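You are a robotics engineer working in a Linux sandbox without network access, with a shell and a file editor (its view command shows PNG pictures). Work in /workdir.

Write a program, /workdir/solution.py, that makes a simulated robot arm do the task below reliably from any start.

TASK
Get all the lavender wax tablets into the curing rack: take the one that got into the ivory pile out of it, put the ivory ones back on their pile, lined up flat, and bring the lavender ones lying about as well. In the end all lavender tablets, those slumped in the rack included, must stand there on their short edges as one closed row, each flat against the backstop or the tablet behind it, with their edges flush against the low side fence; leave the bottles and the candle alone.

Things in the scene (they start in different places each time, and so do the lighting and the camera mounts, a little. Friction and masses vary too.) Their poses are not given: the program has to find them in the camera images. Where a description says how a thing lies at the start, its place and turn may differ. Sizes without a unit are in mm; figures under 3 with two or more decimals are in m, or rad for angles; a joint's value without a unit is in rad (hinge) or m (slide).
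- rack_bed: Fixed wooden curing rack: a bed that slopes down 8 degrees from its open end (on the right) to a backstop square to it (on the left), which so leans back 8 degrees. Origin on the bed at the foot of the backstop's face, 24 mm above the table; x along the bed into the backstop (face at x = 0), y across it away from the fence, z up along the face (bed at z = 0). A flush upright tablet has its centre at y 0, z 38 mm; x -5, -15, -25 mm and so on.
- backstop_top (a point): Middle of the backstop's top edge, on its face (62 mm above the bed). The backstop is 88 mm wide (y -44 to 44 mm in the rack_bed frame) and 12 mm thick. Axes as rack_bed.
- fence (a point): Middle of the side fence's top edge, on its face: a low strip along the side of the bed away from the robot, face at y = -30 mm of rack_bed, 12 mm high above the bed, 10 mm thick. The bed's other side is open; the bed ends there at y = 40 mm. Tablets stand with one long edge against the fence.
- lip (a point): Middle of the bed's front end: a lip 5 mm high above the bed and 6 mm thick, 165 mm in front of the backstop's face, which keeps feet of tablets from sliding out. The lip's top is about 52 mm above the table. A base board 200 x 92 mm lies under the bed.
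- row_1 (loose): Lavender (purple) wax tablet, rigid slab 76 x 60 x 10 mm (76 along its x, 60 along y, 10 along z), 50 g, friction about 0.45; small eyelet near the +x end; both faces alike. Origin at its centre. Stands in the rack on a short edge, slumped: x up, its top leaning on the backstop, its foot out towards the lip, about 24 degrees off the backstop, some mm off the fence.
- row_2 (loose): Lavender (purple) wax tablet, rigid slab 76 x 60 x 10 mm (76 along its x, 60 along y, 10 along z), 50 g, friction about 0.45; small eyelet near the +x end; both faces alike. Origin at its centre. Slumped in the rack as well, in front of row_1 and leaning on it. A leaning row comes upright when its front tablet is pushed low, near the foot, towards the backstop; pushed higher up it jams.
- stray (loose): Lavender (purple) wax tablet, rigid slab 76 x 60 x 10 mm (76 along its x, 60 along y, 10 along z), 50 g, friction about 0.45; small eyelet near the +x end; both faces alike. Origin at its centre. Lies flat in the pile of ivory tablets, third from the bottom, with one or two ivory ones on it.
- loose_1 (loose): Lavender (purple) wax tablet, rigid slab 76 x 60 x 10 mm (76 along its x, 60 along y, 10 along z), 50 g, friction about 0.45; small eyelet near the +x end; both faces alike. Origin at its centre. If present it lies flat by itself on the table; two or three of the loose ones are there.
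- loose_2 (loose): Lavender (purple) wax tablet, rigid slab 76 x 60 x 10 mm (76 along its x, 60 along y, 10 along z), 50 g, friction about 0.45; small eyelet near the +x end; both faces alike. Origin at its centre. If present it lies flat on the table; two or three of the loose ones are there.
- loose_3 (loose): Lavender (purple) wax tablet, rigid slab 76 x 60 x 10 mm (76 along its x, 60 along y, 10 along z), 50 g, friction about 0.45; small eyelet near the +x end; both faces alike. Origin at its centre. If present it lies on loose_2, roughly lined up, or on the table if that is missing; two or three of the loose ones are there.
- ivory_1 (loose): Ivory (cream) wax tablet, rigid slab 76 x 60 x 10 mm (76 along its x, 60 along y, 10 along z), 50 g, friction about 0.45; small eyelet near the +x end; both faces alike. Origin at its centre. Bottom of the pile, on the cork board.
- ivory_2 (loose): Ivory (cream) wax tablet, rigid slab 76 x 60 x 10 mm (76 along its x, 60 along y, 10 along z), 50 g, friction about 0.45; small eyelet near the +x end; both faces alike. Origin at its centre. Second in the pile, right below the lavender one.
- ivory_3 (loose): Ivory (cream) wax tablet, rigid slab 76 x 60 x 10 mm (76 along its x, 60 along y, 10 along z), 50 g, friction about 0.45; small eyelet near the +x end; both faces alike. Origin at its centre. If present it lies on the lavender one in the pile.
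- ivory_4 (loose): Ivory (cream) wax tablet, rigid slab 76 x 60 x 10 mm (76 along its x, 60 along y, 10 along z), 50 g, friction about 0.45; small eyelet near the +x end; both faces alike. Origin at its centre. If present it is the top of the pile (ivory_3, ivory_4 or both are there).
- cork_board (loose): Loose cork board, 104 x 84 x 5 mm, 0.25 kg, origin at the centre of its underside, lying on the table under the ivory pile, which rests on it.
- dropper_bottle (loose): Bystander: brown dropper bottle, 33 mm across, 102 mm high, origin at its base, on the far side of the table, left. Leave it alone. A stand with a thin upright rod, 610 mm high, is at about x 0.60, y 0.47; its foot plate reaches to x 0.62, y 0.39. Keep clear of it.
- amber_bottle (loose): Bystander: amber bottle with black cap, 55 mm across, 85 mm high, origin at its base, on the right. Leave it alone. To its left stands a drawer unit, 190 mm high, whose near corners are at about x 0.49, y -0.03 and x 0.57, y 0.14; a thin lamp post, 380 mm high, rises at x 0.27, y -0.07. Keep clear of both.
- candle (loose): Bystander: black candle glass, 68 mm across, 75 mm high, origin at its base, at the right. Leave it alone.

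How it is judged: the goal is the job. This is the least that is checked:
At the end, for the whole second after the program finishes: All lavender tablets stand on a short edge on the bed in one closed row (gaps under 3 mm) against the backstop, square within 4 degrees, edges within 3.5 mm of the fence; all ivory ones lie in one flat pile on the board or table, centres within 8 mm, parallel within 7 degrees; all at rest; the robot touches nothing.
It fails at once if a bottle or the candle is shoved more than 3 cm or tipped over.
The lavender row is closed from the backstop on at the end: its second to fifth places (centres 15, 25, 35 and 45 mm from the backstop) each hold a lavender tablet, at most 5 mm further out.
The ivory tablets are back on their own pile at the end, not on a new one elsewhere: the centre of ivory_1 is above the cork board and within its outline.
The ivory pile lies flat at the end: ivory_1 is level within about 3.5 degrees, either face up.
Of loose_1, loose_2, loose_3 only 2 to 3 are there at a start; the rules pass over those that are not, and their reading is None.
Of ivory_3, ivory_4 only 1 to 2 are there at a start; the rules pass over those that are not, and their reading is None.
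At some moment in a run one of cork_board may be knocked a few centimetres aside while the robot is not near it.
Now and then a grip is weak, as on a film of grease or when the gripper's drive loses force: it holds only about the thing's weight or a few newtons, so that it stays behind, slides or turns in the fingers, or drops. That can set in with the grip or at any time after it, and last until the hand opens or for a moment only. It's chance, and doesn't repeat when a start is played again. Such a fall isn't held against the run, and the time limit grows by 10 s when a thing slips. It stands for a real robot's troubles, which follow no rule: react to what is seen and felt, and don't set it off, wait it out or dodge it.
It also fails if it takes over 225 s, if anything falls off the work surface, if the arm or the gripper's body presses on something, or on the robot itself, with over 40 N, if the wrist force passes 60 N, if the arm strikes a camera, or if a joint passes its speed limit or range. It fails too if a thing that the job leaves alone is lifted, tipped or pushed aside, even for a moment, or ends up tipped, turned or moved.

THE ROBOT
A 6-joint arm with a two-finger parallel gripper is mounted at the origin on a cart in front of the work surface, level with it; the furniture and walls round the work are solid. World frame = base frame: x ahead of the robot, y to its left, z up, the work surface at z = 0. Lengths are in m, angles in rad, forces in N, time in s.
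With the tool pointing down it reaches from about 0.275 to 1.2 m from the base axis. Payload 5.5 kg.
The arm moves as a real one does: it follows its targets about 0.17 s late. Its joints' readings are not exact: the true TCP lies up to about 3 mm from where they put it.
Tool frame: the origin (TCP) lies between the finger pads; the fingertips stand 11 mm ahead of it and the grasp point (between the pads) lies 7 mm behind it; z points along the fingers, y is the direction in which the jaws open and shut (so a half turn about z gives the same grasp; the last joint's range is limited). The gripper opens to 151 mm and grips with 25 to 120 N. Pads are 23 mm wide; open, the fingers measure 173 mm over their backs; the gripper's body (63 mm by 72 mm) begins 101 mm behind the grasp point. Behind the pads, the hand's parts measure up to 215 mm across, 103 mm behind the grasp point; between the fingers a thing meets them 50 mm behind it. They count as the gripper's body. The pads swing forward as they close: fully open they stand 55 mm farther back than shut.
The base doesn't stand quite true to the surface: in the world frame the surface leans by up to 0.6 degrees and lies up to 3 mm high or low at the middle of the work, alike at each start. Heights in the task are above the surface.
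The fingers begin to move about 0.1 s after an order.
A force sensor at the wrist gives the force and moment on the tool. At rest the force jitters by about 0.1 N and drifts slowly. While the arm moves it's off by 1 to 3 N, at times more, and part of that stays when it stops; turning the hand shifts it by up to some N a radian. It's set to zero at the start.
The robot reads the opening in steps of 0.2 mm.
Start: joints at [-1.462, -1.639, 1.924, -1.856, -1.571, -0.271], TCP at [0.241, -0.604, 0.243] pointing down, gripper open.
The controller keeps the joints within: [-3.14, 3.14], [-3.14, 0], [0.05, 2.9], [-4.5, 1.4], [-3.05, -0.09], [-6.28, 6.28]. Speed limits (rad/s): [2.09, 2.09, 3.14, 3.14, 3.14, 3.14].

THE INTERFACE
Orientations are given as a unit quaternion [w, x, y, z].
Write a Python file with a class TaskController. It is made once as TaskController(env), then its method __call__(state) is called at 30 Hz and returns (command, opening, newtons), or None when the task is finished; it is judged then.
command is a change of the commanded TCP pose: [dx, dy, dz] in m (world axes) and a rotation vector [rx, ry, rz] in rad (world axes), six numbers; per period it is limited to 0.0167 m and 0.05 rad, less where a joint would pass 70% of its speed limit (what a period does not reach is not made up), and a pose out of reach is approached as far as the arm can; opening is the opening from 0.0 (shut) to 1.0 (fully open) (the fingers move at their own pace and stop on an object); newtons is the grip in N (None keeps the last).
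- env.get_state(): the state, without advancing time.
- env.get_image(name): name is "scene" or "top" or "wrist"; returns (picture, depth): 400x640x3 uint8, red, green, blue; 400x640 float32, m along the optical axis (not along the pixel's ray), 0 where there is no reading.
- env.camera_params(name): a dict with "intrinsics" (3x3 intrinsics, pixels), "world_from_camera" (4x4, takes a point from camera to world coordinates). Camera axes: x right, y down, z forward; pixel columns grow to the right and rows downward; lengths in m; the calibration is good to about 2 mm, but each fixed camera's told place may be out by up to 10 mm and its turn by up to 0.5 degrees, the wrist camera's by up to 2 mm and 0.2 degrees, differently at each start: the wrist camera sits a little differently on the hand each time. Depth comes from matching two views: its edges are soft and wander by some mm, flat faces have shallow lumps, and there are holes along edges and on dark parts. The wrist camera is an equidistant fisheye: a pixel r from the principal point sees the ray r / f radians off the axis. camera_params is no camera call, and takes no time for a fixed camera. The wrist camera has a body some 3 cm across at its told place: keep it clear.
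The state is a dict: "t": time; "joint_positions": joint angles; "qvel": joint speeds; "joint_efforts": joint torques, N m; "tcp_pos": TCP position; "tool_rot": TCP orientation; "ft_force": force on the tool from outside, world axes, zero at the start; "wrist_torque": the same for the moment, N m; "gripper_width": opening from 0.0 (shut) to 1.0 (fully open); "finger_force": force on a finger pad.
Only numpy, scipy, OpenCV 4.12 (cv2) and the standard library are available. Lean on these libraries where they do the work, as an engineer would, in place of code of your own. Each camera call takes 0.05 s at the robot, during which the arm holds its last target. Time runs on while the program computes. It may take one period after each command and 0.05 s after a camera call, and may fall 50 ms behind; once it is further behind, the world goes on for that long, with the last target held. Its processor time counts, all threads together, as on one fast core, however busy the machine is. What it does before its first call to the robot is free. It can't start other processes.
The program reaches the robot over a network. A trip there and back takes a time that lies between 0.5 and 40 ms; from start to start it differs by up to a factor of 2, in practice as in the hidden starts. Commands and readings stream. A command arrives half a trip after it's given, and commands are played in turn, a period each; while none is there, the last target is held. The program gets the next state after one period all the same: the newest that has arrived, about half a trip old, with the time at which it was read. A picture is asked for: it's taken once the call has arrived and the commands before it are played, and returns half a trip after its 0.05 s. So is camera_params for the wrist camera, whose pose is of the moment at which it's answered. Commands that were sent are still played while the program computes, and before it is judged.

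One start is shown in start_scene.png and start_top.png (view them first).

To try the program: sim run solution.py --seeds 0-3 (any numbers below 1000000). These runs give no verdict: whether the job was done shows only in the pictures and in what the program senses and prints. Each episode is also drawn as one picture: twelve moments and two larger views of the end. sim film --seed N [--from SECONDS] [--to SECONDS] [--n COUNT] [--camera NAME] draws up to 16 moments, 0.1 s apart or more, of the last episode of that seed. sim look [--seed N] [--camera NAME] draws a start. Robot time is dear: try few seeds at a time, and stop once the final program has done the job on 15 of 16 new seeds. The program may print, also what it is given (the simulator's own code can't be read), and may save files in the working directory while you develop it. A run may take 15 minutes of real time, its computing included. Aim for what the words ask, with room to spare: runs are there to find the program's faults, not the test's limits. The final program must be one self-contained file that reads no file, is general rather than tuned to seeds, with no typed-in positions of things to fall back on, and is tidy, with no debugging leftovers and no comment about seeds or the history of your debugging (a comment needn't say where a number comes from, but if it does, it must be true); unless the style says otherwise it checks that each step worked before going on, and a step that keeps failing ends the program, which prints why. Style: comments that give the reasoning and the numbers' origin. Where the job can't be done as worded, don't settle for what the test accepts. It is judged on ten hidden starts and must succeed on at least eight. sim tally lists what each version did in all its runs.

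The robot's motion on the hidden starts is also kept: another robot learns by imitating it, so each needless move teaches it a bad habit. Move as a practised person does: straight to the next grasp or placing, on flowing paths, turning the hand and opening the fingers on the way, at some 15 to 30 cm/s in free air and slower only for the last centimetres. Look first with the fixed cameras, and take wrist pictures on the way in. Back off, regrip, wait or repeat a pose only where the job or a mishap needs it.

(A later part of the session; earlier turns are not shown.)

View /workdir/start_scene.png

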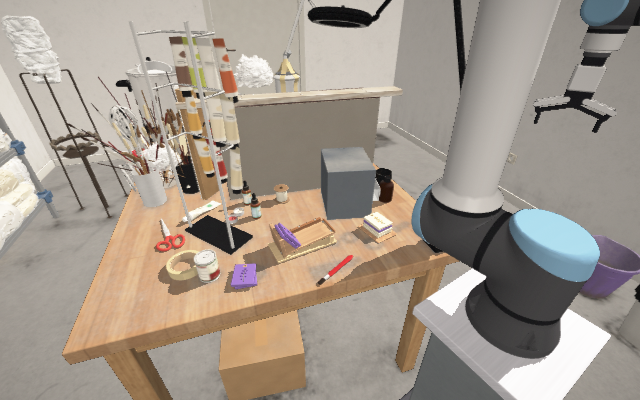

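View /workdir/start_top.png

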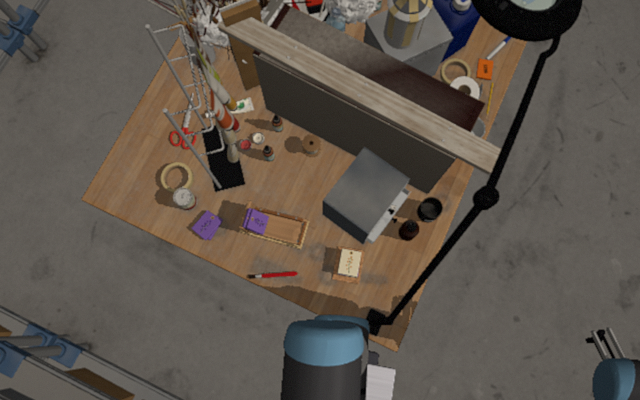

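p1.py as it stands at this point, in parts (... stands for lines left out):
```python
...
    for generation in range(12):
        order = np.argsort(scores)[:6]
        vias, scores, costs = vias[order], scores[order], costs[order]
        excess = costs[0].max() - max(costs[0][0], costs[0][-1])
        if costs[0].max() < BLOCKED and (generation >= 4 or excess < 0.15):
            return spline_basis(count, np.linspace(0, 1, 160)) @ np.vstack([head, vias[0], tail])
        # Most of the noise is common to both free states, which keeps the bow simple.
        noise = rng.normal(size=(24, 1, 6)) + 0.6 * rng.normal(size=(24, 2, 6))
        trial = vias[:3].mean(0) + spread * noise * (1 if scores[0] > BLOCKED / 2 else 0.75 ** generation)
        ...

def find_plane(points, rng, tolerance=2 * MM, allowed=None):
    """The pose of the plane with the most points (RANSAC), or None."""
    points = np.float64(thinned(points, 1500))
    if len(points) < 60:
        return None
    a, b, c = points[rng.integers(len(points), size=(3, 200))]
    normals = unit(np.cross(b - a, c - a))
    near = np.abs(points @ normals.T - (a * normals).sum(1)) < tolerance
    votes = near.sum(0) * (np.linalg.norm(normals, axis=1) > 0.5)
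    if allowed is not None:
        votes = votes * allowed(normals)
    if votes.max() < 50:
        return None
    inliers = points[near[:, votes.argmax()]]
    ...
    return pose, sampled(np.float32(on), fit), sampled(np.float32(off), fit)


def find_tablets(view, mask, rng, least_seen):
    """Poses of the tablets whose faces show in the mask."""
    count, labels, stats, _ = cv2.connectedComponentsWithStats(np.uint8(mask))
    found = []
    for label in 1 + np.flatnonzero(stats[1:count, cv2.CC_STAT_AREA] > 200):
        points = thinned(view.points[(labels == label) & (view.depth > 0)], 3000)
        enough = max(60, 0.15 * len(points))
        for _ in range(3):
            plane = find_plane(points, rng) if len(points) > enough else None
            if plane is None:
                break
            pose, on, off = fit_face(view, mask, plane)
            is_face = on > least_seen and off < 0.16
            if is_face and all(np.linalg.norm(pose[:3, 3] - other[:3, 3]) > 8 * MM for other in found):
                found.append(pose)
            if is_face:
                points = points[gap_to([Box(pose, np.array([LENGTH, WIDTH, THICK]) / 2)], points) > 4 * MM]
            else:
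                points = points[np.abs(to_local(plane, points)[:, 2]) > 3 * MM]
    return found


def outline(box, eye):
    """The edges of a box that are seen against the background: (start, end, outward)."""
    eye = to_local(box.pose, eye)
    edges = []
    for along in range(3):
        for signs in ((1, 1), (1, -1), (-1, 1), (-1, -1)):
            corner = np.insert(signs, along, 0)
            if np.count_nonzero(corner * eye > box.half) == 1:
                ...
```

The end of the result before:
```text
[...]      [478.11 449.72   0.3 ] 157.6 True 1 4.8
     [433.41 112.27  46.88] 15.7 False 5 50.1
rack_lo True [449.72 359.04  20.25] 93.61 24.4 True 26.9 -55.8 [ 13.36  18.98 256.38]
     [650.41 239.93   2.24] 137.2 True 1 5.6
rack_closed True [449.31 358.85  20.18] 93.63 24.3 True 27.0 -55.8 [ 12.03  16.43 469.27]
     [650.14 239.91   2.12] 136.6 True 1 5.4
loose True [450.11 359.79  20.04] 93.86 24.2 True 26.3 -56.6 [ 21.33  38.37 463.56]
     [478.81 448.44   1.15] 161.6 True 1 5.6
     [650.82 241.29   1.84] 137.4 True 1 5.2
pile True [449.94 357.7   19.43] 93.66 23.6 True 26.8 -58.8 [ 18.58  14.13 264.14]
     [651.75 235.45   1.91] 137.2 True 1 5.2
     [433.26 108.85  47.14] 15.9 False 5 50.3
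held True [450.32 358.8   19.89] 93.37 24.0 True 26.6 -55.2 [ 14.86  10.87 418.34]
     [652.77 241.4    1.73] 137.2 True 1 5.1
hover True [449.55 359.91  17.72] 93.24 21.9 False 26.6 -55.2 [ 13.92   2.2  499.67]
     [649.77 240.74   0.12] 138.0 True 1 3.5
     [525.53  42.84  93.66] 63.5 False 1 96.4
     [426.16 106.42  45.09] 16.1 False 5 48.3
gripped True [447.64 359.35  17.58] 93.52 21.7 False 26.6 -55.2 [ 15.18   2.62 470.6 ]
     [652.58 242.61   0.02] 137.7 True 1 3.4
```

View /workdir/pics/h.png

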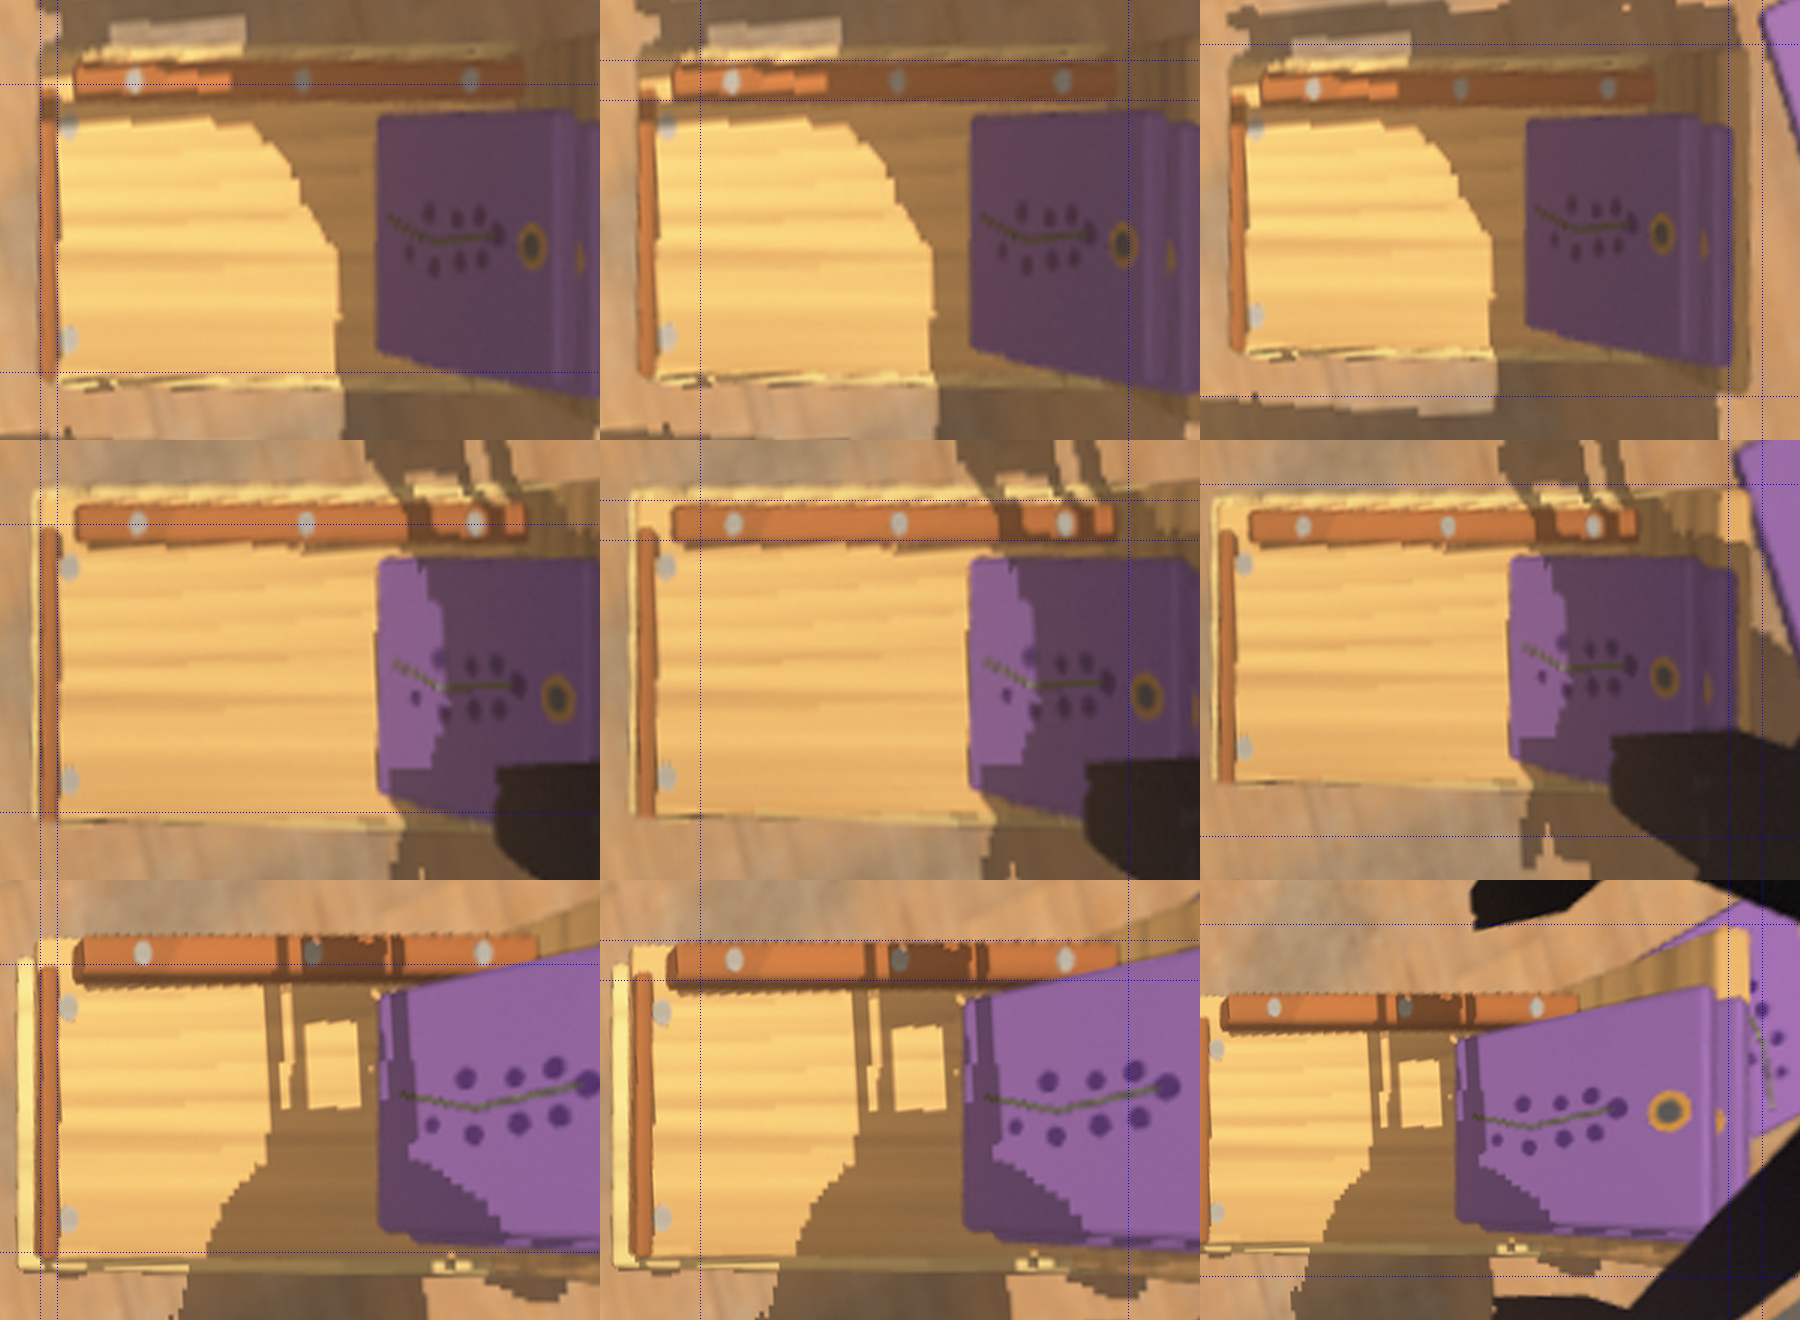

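```bash
cd /workdir; python3 - <<'E'
s=open('p1.py').read()
a=s.index("def find_tablets(");b=s.index("def outline(")
s=s[:a]+'''def find_tablets(view, mask, rng, least_seen):
    """Poses of the tablets of whose face at least the share `least_seen` shows in the mask."""
    count, labels, stats, _ = cv2.connectedComponentsWithStats(np.uint8(mask))
    found = []
    for label in 1 + np.flatnonzero(stats[1:count, cv2.CC_STAT_AREA] > 300):
        left, top, width, height = stats[label, :4]
        window = np.s_[top:top + height, left:left + width]
        points = view.points[window][(labels[window] == label) & (view.depth[window] > 0)]
        for _ in range(4):
            plane = find_plane(points, rng)
            if plane is None:
                break
            local = to_local(plane, points)
            on_plane = np.abs(local[:, 2]) < 3 * MM
            cells = np.int32(local[on_plane, :2] / (4 * MM) + 100) @ [1, 200]
            if len(np.unique(cells)) * (4 * MM) ** 2 < least_seen * LENGTH * WIDTH:
                break
            pose, on, off = fit_face(view, mask, plane)
            if on > least_seen and off < 0.16:
                if all(np.linalg.norm(pose[:3, 3] - other[:3, 3]) > 8 * MM for other in found):
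                    found.append(pose)
                points = points[gap_to([Box(pose, np.array([LENGTH, WIDTH, THICK]) / 2)], points) > 4 * MM]
            else:
                points = points[~on_plane]
    return found


'''+s[b:]
s=s.replace('''        excess = costs[0].max() - max(costs[0][0], costs[0][-1])
        if costs[0].max() < BLOCKED and (generation >= 4 or excess < 0.15):''','''        excess = costs[0].max() - max(costs[0][0], costs[0][-1])
        # A hand that is hemmed in to begin with may still leave: the first samples are let pass.
        free = costs[0][3 if costs[0][0] >= BLOCKED else 0:].max() < BLOCKED
        if free and (generation >= 4 or excess < 0.15 and costs[0].max() < BLOCKED):''')
s=s.replace("size=(3, 200)","size=(3, 120)").replace("thinned(points, 1500)","thinned(points, 800)").replace("if votes.max() < 50:","if votes.max() < 40:")
open('p1.py','w').write(s)
s=open('p2.py').read()
s=s.replace("(-150, -40, 0), (0, -30, 12)","(-157, -40, 0), (-1, -30, 12)").replace("(-171, -34, 0), (-165, 38, 5)","(-168, -33, 0), (-162, 40, 5)").replace("(-171, -44, -50), (12, 42, 0)","(-170, -43, -50), (12, 41, 0)")
a=s.index("    def fence_gaps(");b=s.index("    def in_row(")
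s=s[:a]+'''    def row_count(self):
        """The tablets that fit between the front face and the backstop's top edge."""
        depth = -(self.row_front + BACKSTOP[1, 2] * np.tan(self.row_lean)) * np.cos(self.row_lean)
        return int(depth / THICK + 0.3)

    def fence_gaps(self, view):
        """How far each tablet of the upright row stands off the fence, by the end of its
        top edge on the open side."""
        across = np.arange(20, 50, 0.2) * MM
        x, y = np.meshgrid(-THICK * (np.arange(self.row_count()) + 0.5), across, indexing="ij")
        u, v, _ = view.project(to_world(self.rack, np.dstack([x, y, np.full_like(x, LENGTH - MM)])))
        shown = cv2.remap(np.float32(view.lavender), u, v, cv2.INTER_LINEAR) > 0.5
        return across[shown.argmin(axis=1)] - WIDTH / 2

    def coloured(self, view, lavender):
        """The pixels of a tablet's colour. Ivory is far less red than the table, but so are
        grey things and parts of the rack; their shape has to rule those out."""
        if lavender:
            return view.lavender
        mask = (view.redness < self.table_redness - 0.13) & view.bright & ~view.lavender
        # Closing fills the sprig, the dots and the eyelet on the face.
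        return cv2.morphologyEx(np.uint8(mask), cv2.MORPH_CLOSE, np.ones((7, 7), np.uint8)) > 0

    def tablet_mask(self, view, lavender, near=None):
        """The pixels that may show tablets lying about, or those round the point `near`."""
        mask = self.coloured(view, lavender) & self.work_area(view)
        if near is not None:
            mask &= cv2.inRange(view.points, tuple(near - 0.11), tuple(near + 0.11)) > 0
        if not lavender:
            points = view.points[mask]
            mask[mask] = ((self.height(points) > 6.5 * MM) & (gap_to(self.rack_boxes(), points) > 3 * MM)
                          & (gap_to([DRAWERS, BACK_WALL], points) > 10 * MM))
        return mask

'''+s[b:]
a=s.index("    def stacks_in(");b=s.index("            for pose in find_tablets(view, mask")
s=s[:a]+'''    def stacks_in(self, view, least_seen, near=None, colours=(True, False)):
        stacks = []
        for lavender in colours:
            mask = self.tablet_mask(view, lavender, near)
'''+s[b:]
s=s.replace("mask = self.colour_mask(view, True)","mask = self.tablet_mask(view, True)")
s=s.replace('''        points = view.points[::3, ::3][self.work_area(view)[::3, ::3]]
        plane = find_plane(points[points[:, 2] < 0.012], self.rng)
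        if plane is None:
            raise Setback("the table is not in the picture")
        self.table = plane
''','''        low = self.work_area(view) & (view.points[..., 2] < 0.012)
        points = thinned(view.points[low], 8000)
        plane = find_plane(points, self.rng)
        if plane is None:
            raise Setback("the table is not in the picture")
        points = np.float64(points[np.abs(to_local(plane, points)[:, 2]) < 2.5 * MM])
        normal = np.linalg.eigh(np.cov(points.T))[1][:, 0]
        self.table = frame_on(points.mean(0), normal * np.sign(normal[2]))
        self.table_redness = np.median(view.redness[low])
''').replace("        self.rack = None\n","        self.table_redness = None\n        self.rack = None\n")
s=s.replace("points = view.points[self.work_area(view) & view.sound()]","points = view.points[self.work_area(view) & view.sound() & ~view.lavender]")
s=s.replace('''    def see_clutter(''','''    def counts(self):
        """The numbers of lavender and of ivory tablets that are accounted for."""
        stray = not self.pile_cleared
        lavender = self.row_count() + stray + sum(stack.level for stack in self.loose if stack.lavender)
        return lavender, self.pile.level - stray + sum(stack.level for stack in self.loose if not stack.lavender)

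    def guess_stack(self, view, lavender):
        """Take the largest unexplained patch of a colour for a tablet, to be looked at closely."""
        mask = self.tablet_mask(view, lavender)
        known = self.boxes()[1 + len(self.rack_boxes()):] + FURNITURE
        mask[mask] = gap_to(known, view.points[mask]) > 5 * MM
        count, labels, stats, _ = cv2.connectedComponentsWithStats(np.uint8(mask))
        if count > 1 and stats[1:, cv2.CC_STAT_AREA].max() > 120:
            points = np.float64(view.points[labels == 1 + stats[1:, cv2.CC_STAT_AREA].argmax()])
            along = np.linalg.eigh(np.cov(points[:, :2].T))[1][:, 1]
            centre = np.median(points, axis=0) - UP * THICK / 2
            self.loose.append(Stack(frame_on(centre, self.table[:3, 2], (*along, 0)), lavender, 1))

    def see_load(self, view, tool, load):
        """The load as it now sits in the hand, or None if it cannot be made out."""
        centre = to_world(tool, load.pose[:3, 3])
        mask = self.coloured(view, load.lavender)
        points = view.points[mask & (view.depth > 0.15) & (view.depth < 0.27)]
        points = points[(np.linalg.norm(points - centre, axis=1) < 0.045)
                        & (np.abs(to_local(tool, points)[:, 1]) < load.span / 2)]
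        plane = find_plane(points, self.rng)
        if plane is None:
            return None
        pose, on, off = fit_face(view, mask, plane)
        if on < 0.5 or off > 0.2:
            return None
        pose = np.linalg.inv(tool) @ pose
        if pose[:3, 0] @ load.pose[:3, 0] < 0:
            pose = pose @ frame(rotvec=UP * np.pi)
        # Flat pads centre and square what they hold better than the picture can tell.
        jaw = 1 if load.span == WIDTH else 0
        if abs(pose[1, jaw]) > np.cos(5 * DEG) and abs(pose[1, 3]) < 3 * MM:
            normal = unit(pose[:3, 2] * [1, 0, 1])
            along = pose[:3, 0] * ([1, 0, 1] if jaw else [0, 1, 0])
            pose = frame_on(pose[:3, 3] * [1, 0, 1], normal, along)
        return Load(pose, load.count, load.lavender)

    def see_clutter(''')
open('p2.py','w').write(s)
E
cat > p3.py <<'E'


# ---------------------------------------------------------------- choosing poses

GRIP = 40.0
FINGER_ROOM = 8 * MM  # Beside a tablet, on the way in and out.
SQUEEZE = 8 * MM  # Ordered short of a tablet's span; an empty hand then swings only 1 mm further forward.
TIP_ABOVE = 2 * MM  # The pads' lowest corner above the underside of what they take.
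DROP = 1.2 * MM
LOOK_BACK = 50 * MM
HALF_TURN = frame(rotvec=UP * np.pi)


def backed(poses, distance):
    return shifted(poses, -distance * poses[..., :3, 2])


def grasp_on(count, turn, tilt, shift=0.0):
    """The tool's pose in the top tablet's frame for taking `count` tablets. The camera
    looks from the side `turn`; a positive tilt leans the hand away from that side."""
    span = WIDTH if abs(np.cos(turn)) > 0.5 else LENGTH
    # A tilted pad overlaps the edge with one corner; 13 mm * sin puts that at the middle.
    tip = (shift + 13 * MM * np.sin(tilt), 0, THICK * (0.5 - count) + TIP_ABOVE + HALF_PAD * abs(np.sin(tilt)))
    return (frame(rotvec=UP * turn) @ frame(tip, (0, -tilt, 0)) @ POINTING_DOWN
            @ frame(-UP * tip_ahead(span - 2 * MM)))


def move_time(start, poses):
    return np.hypot(np.linalg.norm(poses[..., :3, 3] - start[..., :3, 3], axis=-1) / SPEED,
                    angle_between(start, poses) / TURN_RATE)


def approach_cost(poses, opening, boxes, load=None, back=LOOK_BACK):
    """The crowding of poses and of the straight way into them."""
    stages = np.concatenate([backed(poses, distance) for distance in (0, back / 2, back)])
    return crowding(stages, opening, boxes, load).reshape(3, -1).max(0)


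def rack_places(scene, load):
    """Tool poses that lean the load on the row, 0.7 mm off the fence, and their costs."""
    held = load.pose if load.pose[0, 0] + load.pose[2, 0] > 0 else load.pose @ HALF_TURN
    leans = np.arange(14, 39, 3) * DEG
    # Both ends of the rear face stay 1.5 mm in front of the row.
    overhang = np.maximum(LENGTH * (np.sin(leans) - np.cos(leans) * np.tan(scene.row_lean)), 0)
    feet = scene.row_front - overhang - 1.5 * MM
    tablets = np.array([leaning(lean, (foot, 0.7 * MM, DROP)) for lean, foot in zip(leans, feet)])
    poses = scene.rack @ tablets @ np.linalg.inv(held)
    boxes = scene.clutter + [scene.pile.box(spread=0.03), box_in(scene.rack, *BACKSTOP)]
    cost = approach_cost(poses, WIDTH + 2 * FINGER_ROOM, boxes + scene.rack_boxes()[:2], back=45 * MM)
    # The slumped row's own lean is known to stand, and to come upright when pushed.
    return poses, cost + 0.5 * ((leans - 24 * DEG) / (7 * DEG)) ** 2


def pile_places(scene, load):
    """Tool poses that lay the load on the pile, lined up with it, and their costs."""
    top = shifted(scene.pile.lowered(-load.count), UP * DROP)
    poses = np.array([top, top @ HALF_TURN]) @ np.linalg.inv(load.pose)
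    return poses, approach_cost(poses, load.span + 2 * FINGER_ROOM, scene.boxes(), back=35 * MM)


def table_places(scene, load, start, stray_under):
    """Tool poses that lay the load on a free spot, and their costs. A lavender tablet
    is so laid that a steep hand can take it from there to the rack."""
    spots = scene.free_spots()
    if not len(spots):
        raise Setback("there is no free spot on the table")
    order = np.argsort(np.linalg.norm(spots - start[:3, 3], axis=1))
    spots = spots[thinned(order[:40], 10)]
    boxes = scene.boxes()
    flat = np.array([frame_on(spot, scene.table[:3, 2], (np.cos(yaw), np.sin(yaw), 0))
                     for spot in spots for yaw in np.arange(0, 360, 30) * DEG])
    later = 0
    if load.lavender or stray_under:
        steep = shifted(flat, UP * THICK / 2) @ grasp_on(1, 0, 40 * DEG)
        at_rack = scene.rack @ leaning(24 * DEG) @ grasp_on(1, 0, 40 * DEG)
        later = (approach_cost(steep, WIDTH + 2 * FINGER_ROOM, boxes) + move_time(at_rack, steep)).reshape(-1, 2, 6)
        later = np.tile(np.minimum(later.min(1), BLOCKED / 4), 2).ravel()
    # A tablet held too steeply to be laid flat is let go on one edge, and falls flat.
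    corners = face_points(2, 2, 0) - UP * THICK * (load.count - 0.5)
    for pitch in np.array([0, 25, -25, 50, -50]) * DEG:
        tipped = frame(rotvec=load.pose[1, :3] * pitch)
        tipped[2, 3] = DROP - to_world(tipped, corners)[:, 2].min()
        poses = flat @ tipped @ np.linalg.inv(load.pose)
        cost = approach_cost(poses, load.span + 2 * FINGER_ROOM, boxes, back=35 * MM) + later
        if cost.min() < BLOCKED:
            break
    return poses, cost + move_time(start, poses) * (2 if stray_under else 1)


def choose_grasp(scene, stack, count, start, onward_cost):
    """The best tool pose for taking the top `count` tablets, and the load it gives.
    `onward_cost(load, pose)` prices putting that load where it has to go."""
    boxes = scene.boxes(stack, count)
    tilts = np.arange(-30, 31 if count > 1 else 51, 5) * DEG
    options = []
    for span, turns in ((WIDTH, (0, np.pi)), (LENGTH, (np.pi / 2, -np.pi / 2))):
        choices = [(turn, tilt, shift) for turn in turns for tilt in tilts for shift in (0, 0.012, -0.012)]
        poses = stack.pose @ np.array([grasp_on(count, *choice) for choice in choices])
        _, tilt, shift = np.transpose(choices)
        cost = np.max([approach_cost(poses, span + 2 * FINGER_ROOM + 3 * MM, boxes),
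                       crowding(poses, span, boxes),
                       crowding(shifted(poses, UP * 30 * MM), span, boxes)], axis=0)
        # Off-centre and steep grips hold less well.
        cost += move_time(start, poses) + 80 * np.abs(shift) + 0.8 * tilt ** 2
        options += [(c, pose) for c, pose in zip(cost, poses) if c < BLOCKED]
    best = (np.inf, None, None)
    for cost, pose in sorted(options, key=lambda option: option[0]):
        if cost >= best[0]:
            break
        load = Load(np.linalg.inv(pose) @ stack.pose, count, stack.lavender)
        best = min(best, (cost + onward_cost(load, pose), pose, load), key=lambda option: option[0])
    if best[1] is None:
        raise Setback("no grasp is free")
    return best[1:]


def share_in_sight(poses, target, load):
    """How much of the target tablet's face the wrist camera sees past the load."""
    eye = np.array([81, 9, -211]) * MM
    points = to_world(target, face_points(5, 4, 4 * MM))
    rays = (points - poses[:, None, :3, 3]) @ poses[:, :3, :3] - eye
    # The picture's top edge and the fingertips bound the free part of the view.
    slope = -rays[..., 0] / rays[..., 2]
    free = (slope > -0.22) & (slope < 0.31) & (np.abs(rays[..., 1]) < 0.7 * rays[..., 2])
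    for level in (0.5, 0.5 - load.count):
        origin, along = to_local(load.pose, eye), rays @ load.pose[:3, :3]
        cross = origin + along * ((level * THICK - origin[2]) / along[..., 2:])
        free &= (np.abs(cross[..., 0]) > LENGTH / 2) | (np.abs(cross[..., 1]) > WIDTH / 2)
    return free.mean(1)


def look_past_load(scene, place, load, start):
    """A pose on the way to the pile from which it can be seen in spite of the load."""
    offsets = [(reach * np.cos(bearing), reach * np.sin(bearing), height) for reach in (0.05, 0.075, 0.1)
               for bearing in np.arange(0, 360, 30) * DEG for height in (0.03, 0.05)]
    upright = shifted(frame_on((0, 0, 0), -UP, place[:3, 0]), place[:3, 3])
    poses = np.array([shifted(pose, offset) for pose in (place, upright) for offset in offsets])
    boxes = scene.boxes() + [scene.pile.box(spread=0.04)]
    seen = share_in_sight(poses, scene.pile.pose, load)
    cost = (crowding(poses, load.span, boxes, load, ROOM_ON_WAY) + move_time(start, poses)
            + move_time(place, poses) + 8 * np.maximum(0.85 - seen, 0))
    return cheapest(poses, cost, "the pile cannot be looked at")


def cheapest(poses, costs, complaint):
    if costs.min() >= BLOCKED:
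        raise Setback(complaint)
    return poses[costs.argmin()]


def rack_tool(scene, tip, lean, opening):
    """The tool with its fingertips' middle at `tip` in the rack's frame, the jaws across
    the bed, and the hand leaning by `lean` towards the lip, where the camera is."""
    return (scene.rack @ frame(tip, (0, -lean, 0)) @ HALF_TURN @ POINTING_DOWN
            @ frame(-UP * tip_ahead(opening)))


# ---------------------------------------------------------------- moving

class Robot:
    """The arm, hand and cameras. Its generators yield once per control period."""

    def __init__(self, env, state, rng):
        self.env, self.state, self.rng = env, state, rng
        self.goal = to_state(self.tool, state["joint_positions"][0] - state["joint_positions"][5])
        self.opening = FULL_OPENING
        self.load = None
        self.way_out = None  # The straight offset with which the next move must begin.
        self.forces = []
        self.rays = {}
        self.mount = np.eye(4)

    @property
    def tool(self):
        rotation = Rotation.from_quat(self.state["tool_rot"], scalar_first=True)
        return frame(self.state["tcp_pos"], rotation.as_rotvec())

    @property
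    def target(self):
        return to_poses(self.goal)

    @property
    def width(self):
        return self.state["gripper_width"] * FULL_OPENING

    def sense(self, state):
        self.state = state
        self.forces = self.forces[-14:] + [state["ft_force"]]

    def look(self, name="wrist"):
        told = self.env.camera_params(name)
        fisheye = name == "wrist"
        picture = self.env.get_image(name)
        if name not in self.rays:
            self.rays[name] = View.rays(told["intrinsics"], fisheye)
        camera = told["world_from_camera"] @ (self.mount if fisheye else np.eye(4))
        view = View(picture, camera, told["intrinsics"], self.rays[name], fisheye)
        view.tool = told["world_from_camera"] @ self.tool_from_camera if fisheye else None
        return view

    def calibrate(self):
        """With the hand at rest and fully open, find how the camera really sits on it."""
        self.tool_from_camera = np.linalg.inv(self.env.camera_params("wrist")["world_from_camera"]) @ self.tool
        self.mount = calibrate_mount(self.look(), self.tool)

    def wait(self, seconds, until=lambda: False):
        for _ in range(round(seconds / PERIOD)):
            if until():
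                return
            yield

    def settle(self, tolerance=1.2 * MM):
        """Let the arm catch up with its target."""
        target = self.target
        yield from self.wait(0.8, lambda: np.linalg.norm(self.state["tcp_pos"] - target[:3, 3]) < tolerance
                             and angle_between(self.tool, target) < tolerance / 0.3)

    def holding(self):
        return self.width > self.load.span - 0.75 * SQUEEZE

    def follow(self, states, opening=None):
        """Run through the states; the fingers go to `opening` once the way out is done."""
        start, way_out = self.goal[:3], np.linalg.norm(self.way_out if self.way_out is not None else 0)
        for index, state in enumerate(states):
            self.goal = state
            if np.linalg.norm(self.state["tcp_pos"] - start) >= 0.7 * way_out:
                self.opening = self.opening if opening is None else opening
            yield
            # The sensor drifts with the hand's turn, so only a quick rise counts as a knock.
            if np.linalg.norm(self.forces[-1] - self.forces[0]) > 18:
                for self.goal in states[max(index - 12, 0):index + 1][::-2]:
                    yield
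                self.way_out = UP * 15 * MM
                raise Setback("the hand met something")
            if self.load is not None and not self.holding():
                yield from self.brake(states[index:])
                self.load = None
                raise Setback("the load slipped out of the fingers")
        self.opening = self.opening if opening is None else opening
        self.way_out = None

    def brake(self, states):
        """Come to rest on the path."""
        for place in np.cumsum(np.linspace(1, 0, 8)):
            self.goal = np.array([np.interp(place, np.arange(len(states)), column) for column in states.T])
            yield
        self.way_out = UP * 15 * MM

    def straight(self, pose):
        path = np.linspace(self.goal, to_state(pose, self.goal[5]), 30)
        self.way_out = None
        yield from self.follow(timed(path, gentle_end=True))

    def travel(self, pose, boxes, opening=None, way_in=None, lamp_cost=1.0):
        """One flowing move to `pose`: out of where the hand is, round the boxes, and in by
        the three offsets `way_in`, if given."""
        start, end = self.goal, to_state(pose, self.goal[5])
        head, tail = [start], [end]
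        if self.way_out is not None:
            head += [start + np.r_[self.way_out * share, 0, 0, 0] for share in (0.5, 1, 1.3)]
        if way_in is not None:
            tail = [end + np.r_[offset, 0, 0, 0] for offset in way_in] + tail
        width = self.opening if opening is None else opening
        path = plan_path(np.array(head), np.array(tail), lambda poses: crowding(
            poses, width, boxes, self.load, ROOM_ON_WAY, lamp_cost), self.rng)
        states = timed(path, self.way_out is not None, way_in is not None)
        # The fingers move at 0.16 m/s, and must have arrived before the last stretch.
        needed = (0.8 + abs(width - self.opening) / 0.16) / PERIOD
        if width != self.opening and len(states) < needed:
            places = np.linspace(0, len(states) - 1, int(needed))
            states = np.column_stack([np.interp(places, np.arange(len(states)), column) for column in states.T])
        yield from self.follow(states, opening)

    def close_on(self, load):
        """Grip; a grip that is felt to be weak is opened and taken again."""
        for _ in range(3):
            self.opening = load.span - SQUEEZE
            yield from self.wait(0.5, lambda: self.state["finger_force"] > 0.7 * GRIP)
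            if self.state["finger_force"] > 0.7 * GRIP and abs(self.width - load.span) < 5 * MM:
                self.load = load
                return
            missed = abs(self.width - load.span) >= 5 * MM
            yield from self.let_go(load.span)
            if missed:
                break
            print("The grip is weak; taking it again.")
        self.way_out = -self.target[:3, 2] * 35 * MM
        raise Setback("the fingers found nothing firm to hold")

    def let_go(self, span):
        self.load, self.opening = None, span + 2 * FINGER_ROOM
        yield from self.wait(0.6, lambda: self.width > self.opening - MM)

    def push(self, direction, brisk, gentle):
        """Push for the distance `brisk`, then up to `gentle` slowly, until something firm
        is felt. Returns whether it was."""
        rest = np.mean(self.forces[-4:], axis=0)
        done = speed = 0.0
        while done < brisk + gentle:
            wanted, firm = (0.028, 12) if done < brisk - 2 * MM else (0.009, 6)
            if (rest - self.forces[-1]) @ direction > firm:
                # The target runs ahead of the hand; drawing it back ends the push at once.
                ahead = (self.goal[:3] - self.state["tcp_pos"]) @ direction
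                self.goal = self.goal - np.r_[direction * (ahead + MM), 0, 0, 0]
                yield
                return True
            speed += np.clip(wanted - speed, -0.006, 0.006)
            done += speed * PERIOD
            self.goal = self.goal + np.r_[direction * speed * PERIOD, 0, 0, 0]
            yield
        yield from self.settle(0.4 * MM)
        return False


# ---------------------------------------------------------------- the job

def straight_in(offset):
    return np.outer([1.3, 1, 0.5], offset)


class Job:
    MOST_SETBACKS = 8
    FLUSH = 1.6 * MM

    def __init__(self, robot, rng):
        self.robot, self.scene = robot, Scene(rng)
        self.lookout = None
        self.totals = None  # The numbers of lavender and of ivory tablets.
        self.in_sight = None  # A stack that was seen from where the hand now is.
        self.row_done = False

    def run(self):
        try:
            yield from self.arrive()
        except Setback as why:
            print(f"Stopped before the work began: {why}.")
            return
        setbacks, lost = 0, False
        while True:
            try:
                if lost:
                    yield from self.recover()
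                    lost = False
                stack = self.next_stack()
                if stack is not None:
                    yield from self.fetch(stack)
                elif not self.row_done:
                    yield from self.square_row()
                elif self.scene.counts() != self.totals:
                    raise Setback(f"(lavender, ivory) tablets are {self.scene.counts()}, not {self.totals}")
                else:
                    print("Done.")
                    return
            except Setback as why:
                print(f"Setback at {self.robot.state['t']:.0f} s: {why}.")
                setbacks, lost = setbacks + 1, True
                if setbacks > self.MOST_SETBACKS:
                    print("Stopped: the steps keep failing.")
                    return

    def next_stack(self):
        """Ivory goes back as soon as the pile is clear. The loose lavender tablets go before
        the stray, since they leave free spots; what lies highest may lie on something."""
        scene, hand = self.scene, self.robot.goal[:3]
        ivory = [stack for stack in scene.loose if not stack.lavender and scene.pile_cleared]
        lavender = [stack for stack in scene.loose if stack.lavender]
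        if self.in_sight in ivory + lavender + [scene.pile] and not self.scene.pile_cleared:
            return self.in_sight
        if ivory or lavender:
            return min(ivory or lavender, key=lambda stack: np.linalg.norm(stack.centre - hand) - 20 * stack.centre[2])
        return None if scene.pile_cleared else scene.pile

    # --- looking over the table

    def arrive(self):
        """Find the rack with the top camera, swing over the lamp, and look the table over
        on the way down."""
        robot, scene = self.robot, self.scene
        robot.calibrate()
        top = robot.look("top")
        row = self.row_in(top)
        # From 0.5 m up, the wrist camera takes in the whole work area.
        poses = to_poses(np.array([(row[0] + dx, row[1] + dy, 0.3, 0, 0, np.pi)
                                   for dx in (0.09, 0.07, 0.11) for dy in (-0.1, -0.13, -0.16)]))
        self.lookout = cheapest(poses, crowding(poses, FULL_OPENING, [], room=ROOM_ON_WAY) + 0.02 * np.arange(9),
                                "there is no room above the rack")
        yield from robot.travel(self.lookout, [], lamp_cost=BLOCKED / 2)
        yield from robot.settle()
        view = robot.look()
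        scene.see_table(view)
        scene.find_rack(view)
        scene.survey(view)
        scene.see_clutter(view, 5 * MM, 3 * MM)
        scene.see_bare_table(view)
        # The top camera adds what stands behind the drawer unit, once the row has lined it up.
        top.points += np.float32(self.row_in(view) - row)
        scene.see_clutter(top, 35 * MM, 6 * MM)
        scene.guess_stack(view, True)
        self.totals = scene.counts()

    def row_in(self, view):
        """The middle of the slumped row: the lavender that stands above any loose stack."""
        area = self.scene.work_area(view)
        table = np.median(view.points[area, 2])
        points = view.points[area & view.lavender & (view.points[..., 2] > table + 0.045)]
        if len(points) < 30:
            raise Setback("the slumped row is not in the picture")
        return np.median(points, axis=0)

    def recover(self):
        """Put down what is still in the hand, and look the table over again."""
        robot, scene = self.robot, self.scene
        self.in_sight = None
        if robot.load is not None:
            yield from self.put_on_table(False)
        if robot.opening < LENGTH and robot.way_out is not None and robot.opening > 0:
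            robot.opening = robot.width + 4 * MM
        yield from robot.travel(self.lookout, scene.boxes(), FULL_OPENING)
        yield from robot.settle()
        view = robot.look()
        scene.see_table(view)
        scene.see_rack(view, (5 * MM, 2.5 * MM))
        scene.survey(view)
        for lavender, found, total in zip((True, False), scene.counts(), self.totals):
            if found < total:
                scene.guess_stack(view, lavender)
        self.row_done = False

    def look_at(self, expected, least_seen, within):
        """The stack that a picture shows nearest to the expected one, or None."""
        yield from self.robot.settle()
        view = self.robot.look()
        return self.stack_near(view, expected, least_seen, within)

    def stack_near(self, view, expected, least_seen, within):
        scene = self.scene
        scene.see_table_near(view, expected.centre)
        for lavender in (expected.lavender, not expected.lavender):
            stacks = [stack for stack in scene.stacks_in(view, least_seen, expected.centre, [lavender])
                      if np.linalg.norm(stack.centre - expected.centre) < within]
            if stacks:
                return min(stacks, key=lambda stack: np.linalg.norm(stack.centre - expected.centre)
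                           - 3 * stack.centre[2])
        return None

    # --- taking and putting

    def portion(self, stack):
        """How many tablets to take from a stack at once."""
        if stack is self.scene.pile:
            return min(stack.level - BELOW_STRAY, 3)
        return stack.level - 1 if stack.on_stray else 1

    def grasp_for(self, stack):
        scene, count = self.scene, self.portion(stack)
        detour = 15.0  # What it costs to lay a tablet aside and take it again.

        def onward_cost(load, pose):
            if load.lavender and count == 1 and load.span == WIDTH and abs(load.pose[0, 2]) > 0.2:
                poses, costs = rack_places(scene, load)
            elif not load.lavender and scene.pile_cleared:
                poses, costs = pile_places(scene, load)
            else:
                return detour if load.lavender or scene.pile_cleared else 0
            return min((costs + move_time(pose, poses)).min(), detour)

        return choose_grasp(scene, stack, count, self.robot.target, onward_cost)

    def fetch(self, stack):
        """Take the top of a stack to where it has to go, or a step nearer."""
        robot, scene = self.robot, self.scene
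        pose, load = self.grasp_for(stack)
        if stack is not self.in_sight:
            boxes = scene.boxes() + [scene.pile.box(spread=0.03)]
            back = LOOK_BACK + (15 * MM if load.count > 2 else 0)
            yield from robot.travel(backed(pose, back), boxes, load.span + 2 * FINGER_ROOM)
            seen = yield from self.look_at(stack, 0.55, 0.08 if stack is scene.pile else 0.05)
            if seen is None or (stack is scene.pile and not scene.on_board(seen)):
                raise Setback("a tablet is not where it was")
            if stack is scene.pile:
                scene.set_pile(seen)
            else:
                seen.on_stray = stack.on_stray and seen.level == stack.level
                scene.loose[scene.loose.index(stack)] = seen
            self.in_sight = seen
            return
        self.in_sight = None
        opening = load.span + 2 * FINGER_ROOM
        if move_time(robot.target, pose) < 0.1 and opening == robot.opening:
            yield from robot.straight(pose)
        else:
            yield from robot.travel(pose, scene.boxes(stack, load.count), opening,
                                    straight_in(-pose[:3, 2] * (THICK * load.count + 10 * MM)))
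        yield from robot.settle(1.5 * MM)
        yield from robot.close_on(load)
        robot.way_out = unit(UP + stack.pose[:3, 2] * np.sign(stack.pose[2, 2])) * 22 * MM

        rest = Stack(stack.lowered(load.count), stack.lavender or stack.on_stray, stack.level - load.count)
        from_pile = stack is scene.pile
        if from_pile:
            scene.pile = Stack(rest.pose, False, rest.level)
        else:
            scene.loose = [other for other in scene.loose if other is not stack] + [rest] * (rest.level > 0)
        if load.lavender:
            yield from self.put_in_rack()
        elif scene.pile_cleared:
            yield from self.put_on_pile()
        else:
            yield from self.put_on_table(from_pile)

    def check_load(self, view):
        robot = self.robot
        seen = self.scene.see_load(view, view.tool, robot.load)
        if seen is None:
            raise Setback("the load cannot be made out in the fingers")
        moved = np.linalg.norm(seen.pose[:3, 3] - robot.load.pose[:3, 3])
        turned = angle_between(seen.pose, robot.load.pose)
        if moved > 4 * MM or turned > 4 * DEG:
            print(f"The load has slid by {moved / MM:.0f} mm and turned by {turned / DEG:.0f} degrees.")
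        robot.load = seen

    def set_down(self, pose, boxes, way_in):
        """Go in, let go, and return a picture of the result."""
        robot = self.robot
        load = robot.load
        yield from robot.travel(pose, boxes, way_in=way_in)
        yield from robot.settle(0.7 * MM)
        yield from robot.let_go(load.span)
        robot.way_out = -pose[:3, 2] * (THICK * load.count + 20 * MM)
        yield
        return robot.look()

    def put_in_rack(self):
        robot, scene = self.robot, self.scene
        self.row_done = False
        for looked in (False, True):
            poses, costs = rack_places(scene, robot.load)
            if robot.load.span != WIDTH or costs.min() >= 10:
                yield from self.put_on_table(False)
                return
            pose = poses[costs.argmin()]
            aside = scene.rack[:3, 1] * 3 * MM  # The foot comes down clear of the fence.
            if not looked:
                yield from robot.travel(shifted(backed(pose, 40 * MM), aside),
                                        scene.boxes() + [scene.pile.box(spread=0.03)])
                yield from robot.settle()
                view = robot.look()
                scene.see_rack(view)
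                self.check_load(view)
        way_in = aside + np.outer([24 * MM, 16 * MM, 5 * MM], -pose[:3, 2])
        view = yield from self.set_down(pose, scene.boxes()[:1] + scene.row_boxes(), way_in)
        before = scene.row_front
        scene.see_rack(view)
        if not scene.see_row(view, view.lavender) or scene.row_front > before - THICK / 2:
            raise Setback("the tablet did not stay on the row")

    def put_on_table(self, stray_under):
        robot, scene = self.robot, self.scene
        poses, costs = table_places(scene, robot.load, robot.target, stray_under)
        pose = cheapest(poses, costs, "there is no room to put the load down")
        yield from robot.travel(shifted(pose, UP * 30 * MM), scene.boxes())
        yield from robot.settle()
        view = robot.look()
        scene.see_table_near(view, pose[:3, 3])
        planned = robot.load
        try:
            self.check_load(view)
        except Setback:
            pose = shifted(pose, UP * 15 * MM)  # However it hangs, from here it drops harmlessly.
        load = robot.load
        if angle_between(load.pose, planned.pose) < 6 * DEG and load is not planned:
            pose = pose @ planned.pose @ np.linalg.inv(load.pose)
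        elif load is not planned:
            pose = cheapest(*table_places(scene, load, robot.target, stray_under),
                            "there is no room to put the load down")
        if load is not planned:
            corners = to_world(pose @ load.pose, face_points(2, 2, 0) - UP * THICK * (load.count - 0.5))
            pose = shifted(pose, UP * (DROP - scene.height(corners).min()))
        view = yield from self.set_down(pose, scene.boxes(), straight_in(UP * 14 * MM))
        seen = self.stack_near(view, Stack(pose @ load.pose, load.lavender, load.count), 0.55, 0.04)
        if seen is None:
            raise Setback("the load is not where it was put")
        scene.loose.append(seen)
        self.in_sight = seen
        if seen.level != load.count:
            raise Setback("part of the load stayed behind or fell")
        if stray_under:
            seen.on_stray = seen.level > 1
            scene.set_pile(scene.pile)

    def put_on_pile(self):
        robot, scene = self.robot, self.scene
        poses, costs = pile_places(scene, robot.load)
        if costs.min() >= 10:
            yield from self.put_on_table(False)
            return
        costs += move_time(robot.target, poses)
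        lookout = look_past_load(scene, poses[costs.argmin()], robot.load, robot.target)
        yield from robot.travel(lookout, scene.boxes() + [scene.pile.box(spread=0.04)])
        yield from robot.settle()
        view = robot.look()
        self.check_load(view)
        seen = self.stack_near(view, scene.pile, 0.4, 0.08)
        if seen is None or seen.lavender or not scene.on_board(seen):
            scene.pile_cleared = seen is None or not seen.lavender
            raise Setback("the pile is not as it was left")
        scene.pile = seen
        load = robot.load
        poses, costs = pile_places(scene, load)
        pose = cheapest(poses, costs + move_time(robot.target, poses), "there is no room over the pile")
        view = yield from self.set_down(pose, scene.boxes(), straight_in(UP * 14 * MM))
        expected = Stack(seen.lowered(-load.count), False, seen.level + load.count)
        top = self.stack_near(view, expected, 0.55, 0.02)
        if top is None or top.level != expected.level:
            raise Setback("the ivory did not come to lie on the pile")
        scene.pile = top

    # --- closing the row

    def square_row(self):
        """Push the row upright, then nudge against the fence what stands off it."""
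        scene = self.scene
        for _ in range(5):
            if not self.row_upright():
                yield from self.push_foot()
            gaps = yield from self.inspect_row()
            if self.row_upright():
                if gaps.max() < self.FLUSH:
                    self.row_done = True
                    return
                yield from self.nudge(gaps)
        raise Setback(f"the row will not close (it leans by {scene.row_lean / DEG:.0f} degrees)")

    def row_upright(self):
        scene = self.scene
        return (abs(scene.row_lean) < 2 * DEG
                and -scene.row_front < scene.row_count() * THICK + 2.5 * MM)

    def push_foot(self):
        """The shut fingers slide 2.5 mm above the bed; the hand leans far enough for its
        links to stay off the upright row."""
        robot, scene = self.robot, self.scene
        start = scene.row_front - 5 * MM
        stroke = -scene.row_count() * THICK - start
        along = scene.rack[:3, 0]
        leans = np.array([14, 18, 22]) * DEG
        poses = np.array([rack_tool(scene, (start - HALF_PAD * np.cos(lean), MM, 2.5 * MM + HALF_PAD * np.sin(lean)),
                                    lean, 0) for lean in leans])
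        boxes = scene.boxes(row=False)
        cost = approach_cost(poses, 0, boxes) + crowding(shifted(poses, along * stroke), 0, boxes) + leans
        pose = cheapest(poses, cost, "there is no room to push the row")
        yield from robot.travel(pose, scene.boxes(), 0, np.outer([1.3, 1, 0.5], UP * 12 * MM) - along * 5 * MM)
        yield from robot.settle(2 * MM)
        felt = yield from robot.push(along, stroke - 2 * MM, 26 * MM)
        robot.way_out = -along * 4 * MM - pose[:3, 2] * 12 * MM
        if not felt:
            raise Setback("the row gave way without end")
        scene.row_lean, scene.row_front = 0.0, to_local(scene.rack, robot.goal[:3])[0] + 18 * MM

    def inspect_row(self):
        """Look at the row's front and top between the open fingers; returns the fence gaps."""
        robot, scene = self.robot, self.scene
        opening = WIDTH + 30 * MM
        poses = np.array([rack_tool(scene, (x, 0, LENGTH + 14 * MM), lean * DEG, opening)
                          for lean in (16, 12) for x in (-0.03, -0.015)])
        pose = cheapest(poses, crowding(poses, opening, scene.boxes()) + 0.05 * np.arange(4),
                        "there is no room over the row")
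        yield from robot.travel(pose, scene.boxes(), opening)
        yield from robot.settle(0.8 * MM)
        view = robot.look()
        scene.see_rack(view)
        if not scene.see_row(view, view.lavender):
            raise Setback("the row cannot be made out")
        return scene.fence_gaps(view)

    def nudge(self, gaps):
        """The near pad, flat on the edges of the rearmost tablets that stand off, slides
        them to the fence. It works at half height, low enough not to tip them."""
        robot, scene = self.robot, self.scene
        first = np.argmax(gaps >= self.FLUSH)
        stroke = gaps.max() + 3 * MM
        tip = (-THICK * first - 2.5 * MM - HALF_PAD, WIDTH / 2 + stroke - robot.opening / 2, LENGTH / 2)
        pose = rack_tool(scene, tip, 0, robot.opening)
        yield from robot.travel(pose, scene.boxes(), way_in=straight_in(scene.rack[:3, 2] * 36 * MM))
        yield from robot.settle(MM)
        across = scene.rack[:3, 1]
        yield from robot.push(-across, stroke - MM, 1.8 * MM)
        yield from robot.straight(shifted(robot.target, across * 4 * MM))
        robot.way_out = scene.rack[:3, 2] * 36 * MM


class TaskController:
    def __init__(self, env):
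        cv2.setNumThreads(1)
        self.env, self.robot, self.steps = env, None, None

    def __call__(self, state):
        if self.robot is None:
            rng = np.random.default_rng(0)
            self.robot = Robot(self.env, state, rng)
            self.steps = Job(self.robot, rng).run()
        robot = self.robot
        robot.sense(state)
        before = robot.target
        try:
            next(self.steps)
        except StopIteration:
            return None
        after = robot.target
        turn = Rotation.from_matrix(after[:3, :3] @ before[:3, :3].T).as_rotvec()
        return np.r_[after[:3, 3] - before[:3, 3], turn], robot.opening / FULL_OPENING, GRIP
E
sed -i 's/^    level: int$/    level: int\n    on_stray: bool = False  # Ivory that was lifted off the pile with the stray under it./' p2.py
cat p1.py p2.py p3.py > solution.py
cat > devtail.py <<'E'


# ======== development wrapper
import pickle as _pk, os as _os, time as _tm, traceback as _tb
_TC=TaskController; _R={'views':[],'log':[],'ev':[]}
def _t(): return _R['log'][-1][0]['t'] if _R['log'] else 0
def _say(*a):
    s='%.1f '%_t()+' '.join(str(x) for x in a); _R['ev'].append(s)
_pr=print
def print(*a): _say(*a); _pr(*a)
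_vi=View.__init__
def _vinit(self,picture,camera,intrinsics,rays,fisheye):
    _vi(self,picture,camera,intrinsics,rays,fisheye); _R['views'].append((_t(),picture,camera,intrinsics,fisheye,_R['log'][-1][0]))
View.__init__=_vinit
def _f(x): return np.round(np.asarray(x,float),1).tolist()
def _st(s): return None if s is None else (_f(s.centre/MM),_f(np.arctan2(s.pose[1,0],s.pose[0,0])/DEG%180),_f(np.arccos(min(1,abs(s.pose[2,2])))/DEG),'L' if s.lavender else 'I',s.level)
def _wrap(cls,name,show):
    f=getattr(cls,name) if cls else globals()[name]
    def g(*a,**k):
        t=_tm.process_time();r=f(*a,**k);_say(name,'[%dms]'%((_tm.process_time()-t)*1e3),show(a,r));return r
    setattr(cls,name,g) if cls else globals().__setitem__(name,g)
def _ld(l): return None if l is None else (_f(l.pose[:3,3]/MM),_f(np.arctan2(l.pose[0,2],-l.pose[2,2])/DEG),l.count,l.span)
_wrap(Scene,'see_rack',lambda a,r:(r,_f(a[0].rack[:3,3]/MM),round(np.arctan2(a[0].rack[1,0],a[0].rack[0,0])/DEG,2)))
_wrap(Scene,'see_row',lambda a,r:(r,_f(a[0].row_lean/DEG),_f(a[0].row_front/MM),a[0].row_count()))
_wrap(Scene,'survey',lambda a,r:(_st(a[0].pile),[_st(s) for s in a[0].loose]))
_wrap(Scene,'see_load',lambda a,r:(_ld(a[3]),_ld(r)))
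_wrap(Scene,'fence_gaps',lambda a,r:_f(r/MM))
_wrap(Job,'stack_near',lambda a,r:(_st(a[2]),_st(r)))
_wrap(None,'choose_grasp',lambda a,r:(_ld(r[1]),_f(to_state(r[0],0)[3:]/DEG)))
_wrap(None,'plan_path',lambda a,r:(_f(r[-1,:3]/MM),_f(r[-1,3:]/DEG),'zmax',_f(r[:,2].max()/MM),'len',_f(np.linalg.norm(np.diff(r[:,:3],axis=0),axis=1).sum()/MM),'cost',_f(a[2](to_poses(r[20:-20:6])).max())))
_push=Robot.push
def _push2(self,d,b,g):
    p=self.goal[:3].copy();k=len(_R['log']);r=yield from _push(self,d,b,g)
    F=np.array([l[0]['ft_force'] for l in _R['log'][k:]]);_say('push',r,'brisk',_f(b/MM),'went',_f((self.state['tcp_pos']-p)@d/MM),_f(((F[0]-F)@d)[::-3][::-1]));return r
Robot.push=_push2
class TaskController(_TC):
    def __call__(self,state):
        _R['log'].append((dict(state),None if self.robot is None else (self.robot.goal.copy(),self.robot.opening)))
        try: r=_TC.__call__(self,state)
        except Exception: _say(_tb.format_exc());_pr(_tb.format_exc());r=None
        if len(_R['log'])==1:
            c=self.env.camera_params('scene')['world_from_camera'];self.dir='/workdir/runs/%d'%(abs(c[0,3])*1e6);_os.makedirs(self.dir,exist_ok=True)
            for f in _os.listdir(self.dir):_os.remove(self.dir+'/'+f)
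            _pr(self.dir);self.nv=self.ne=self.nl=0
        if r is None or len(_R['log'])%6==0:
            for i in range(self.nv,len(_R['views'])): _pk.dump(_R['views'][i],open(self.dir+'/v%02d.pkl'%i,'wb'));_R['views'][i]=None
            self.nv=len(_R['views'])
            with open(self.dir+'/ev.txt','a') as f: f.write(''.join(e+'\n' for e in _R['ev'][self.ne:]))
            with open(self.dir+'/log.pkl','ab') as f: _pk.dump(_R['log'][self.nl:],f)
            self.ne=len(_R['ev']);self.nl=len(_R['log'])
        return r
E
cat > r.sh <<'E'
#!/bin/bash
cd /workdir; cat solution.py devtail.py > dev.py; sim run dev.py --seeds $1 | tee last.txt
E
chmod +x r.sh; mkdir -p runs; ./r.sh 1; cat $(grep -o '/workdir/runs/[0-9]*' last.txt)/ev.txt
```

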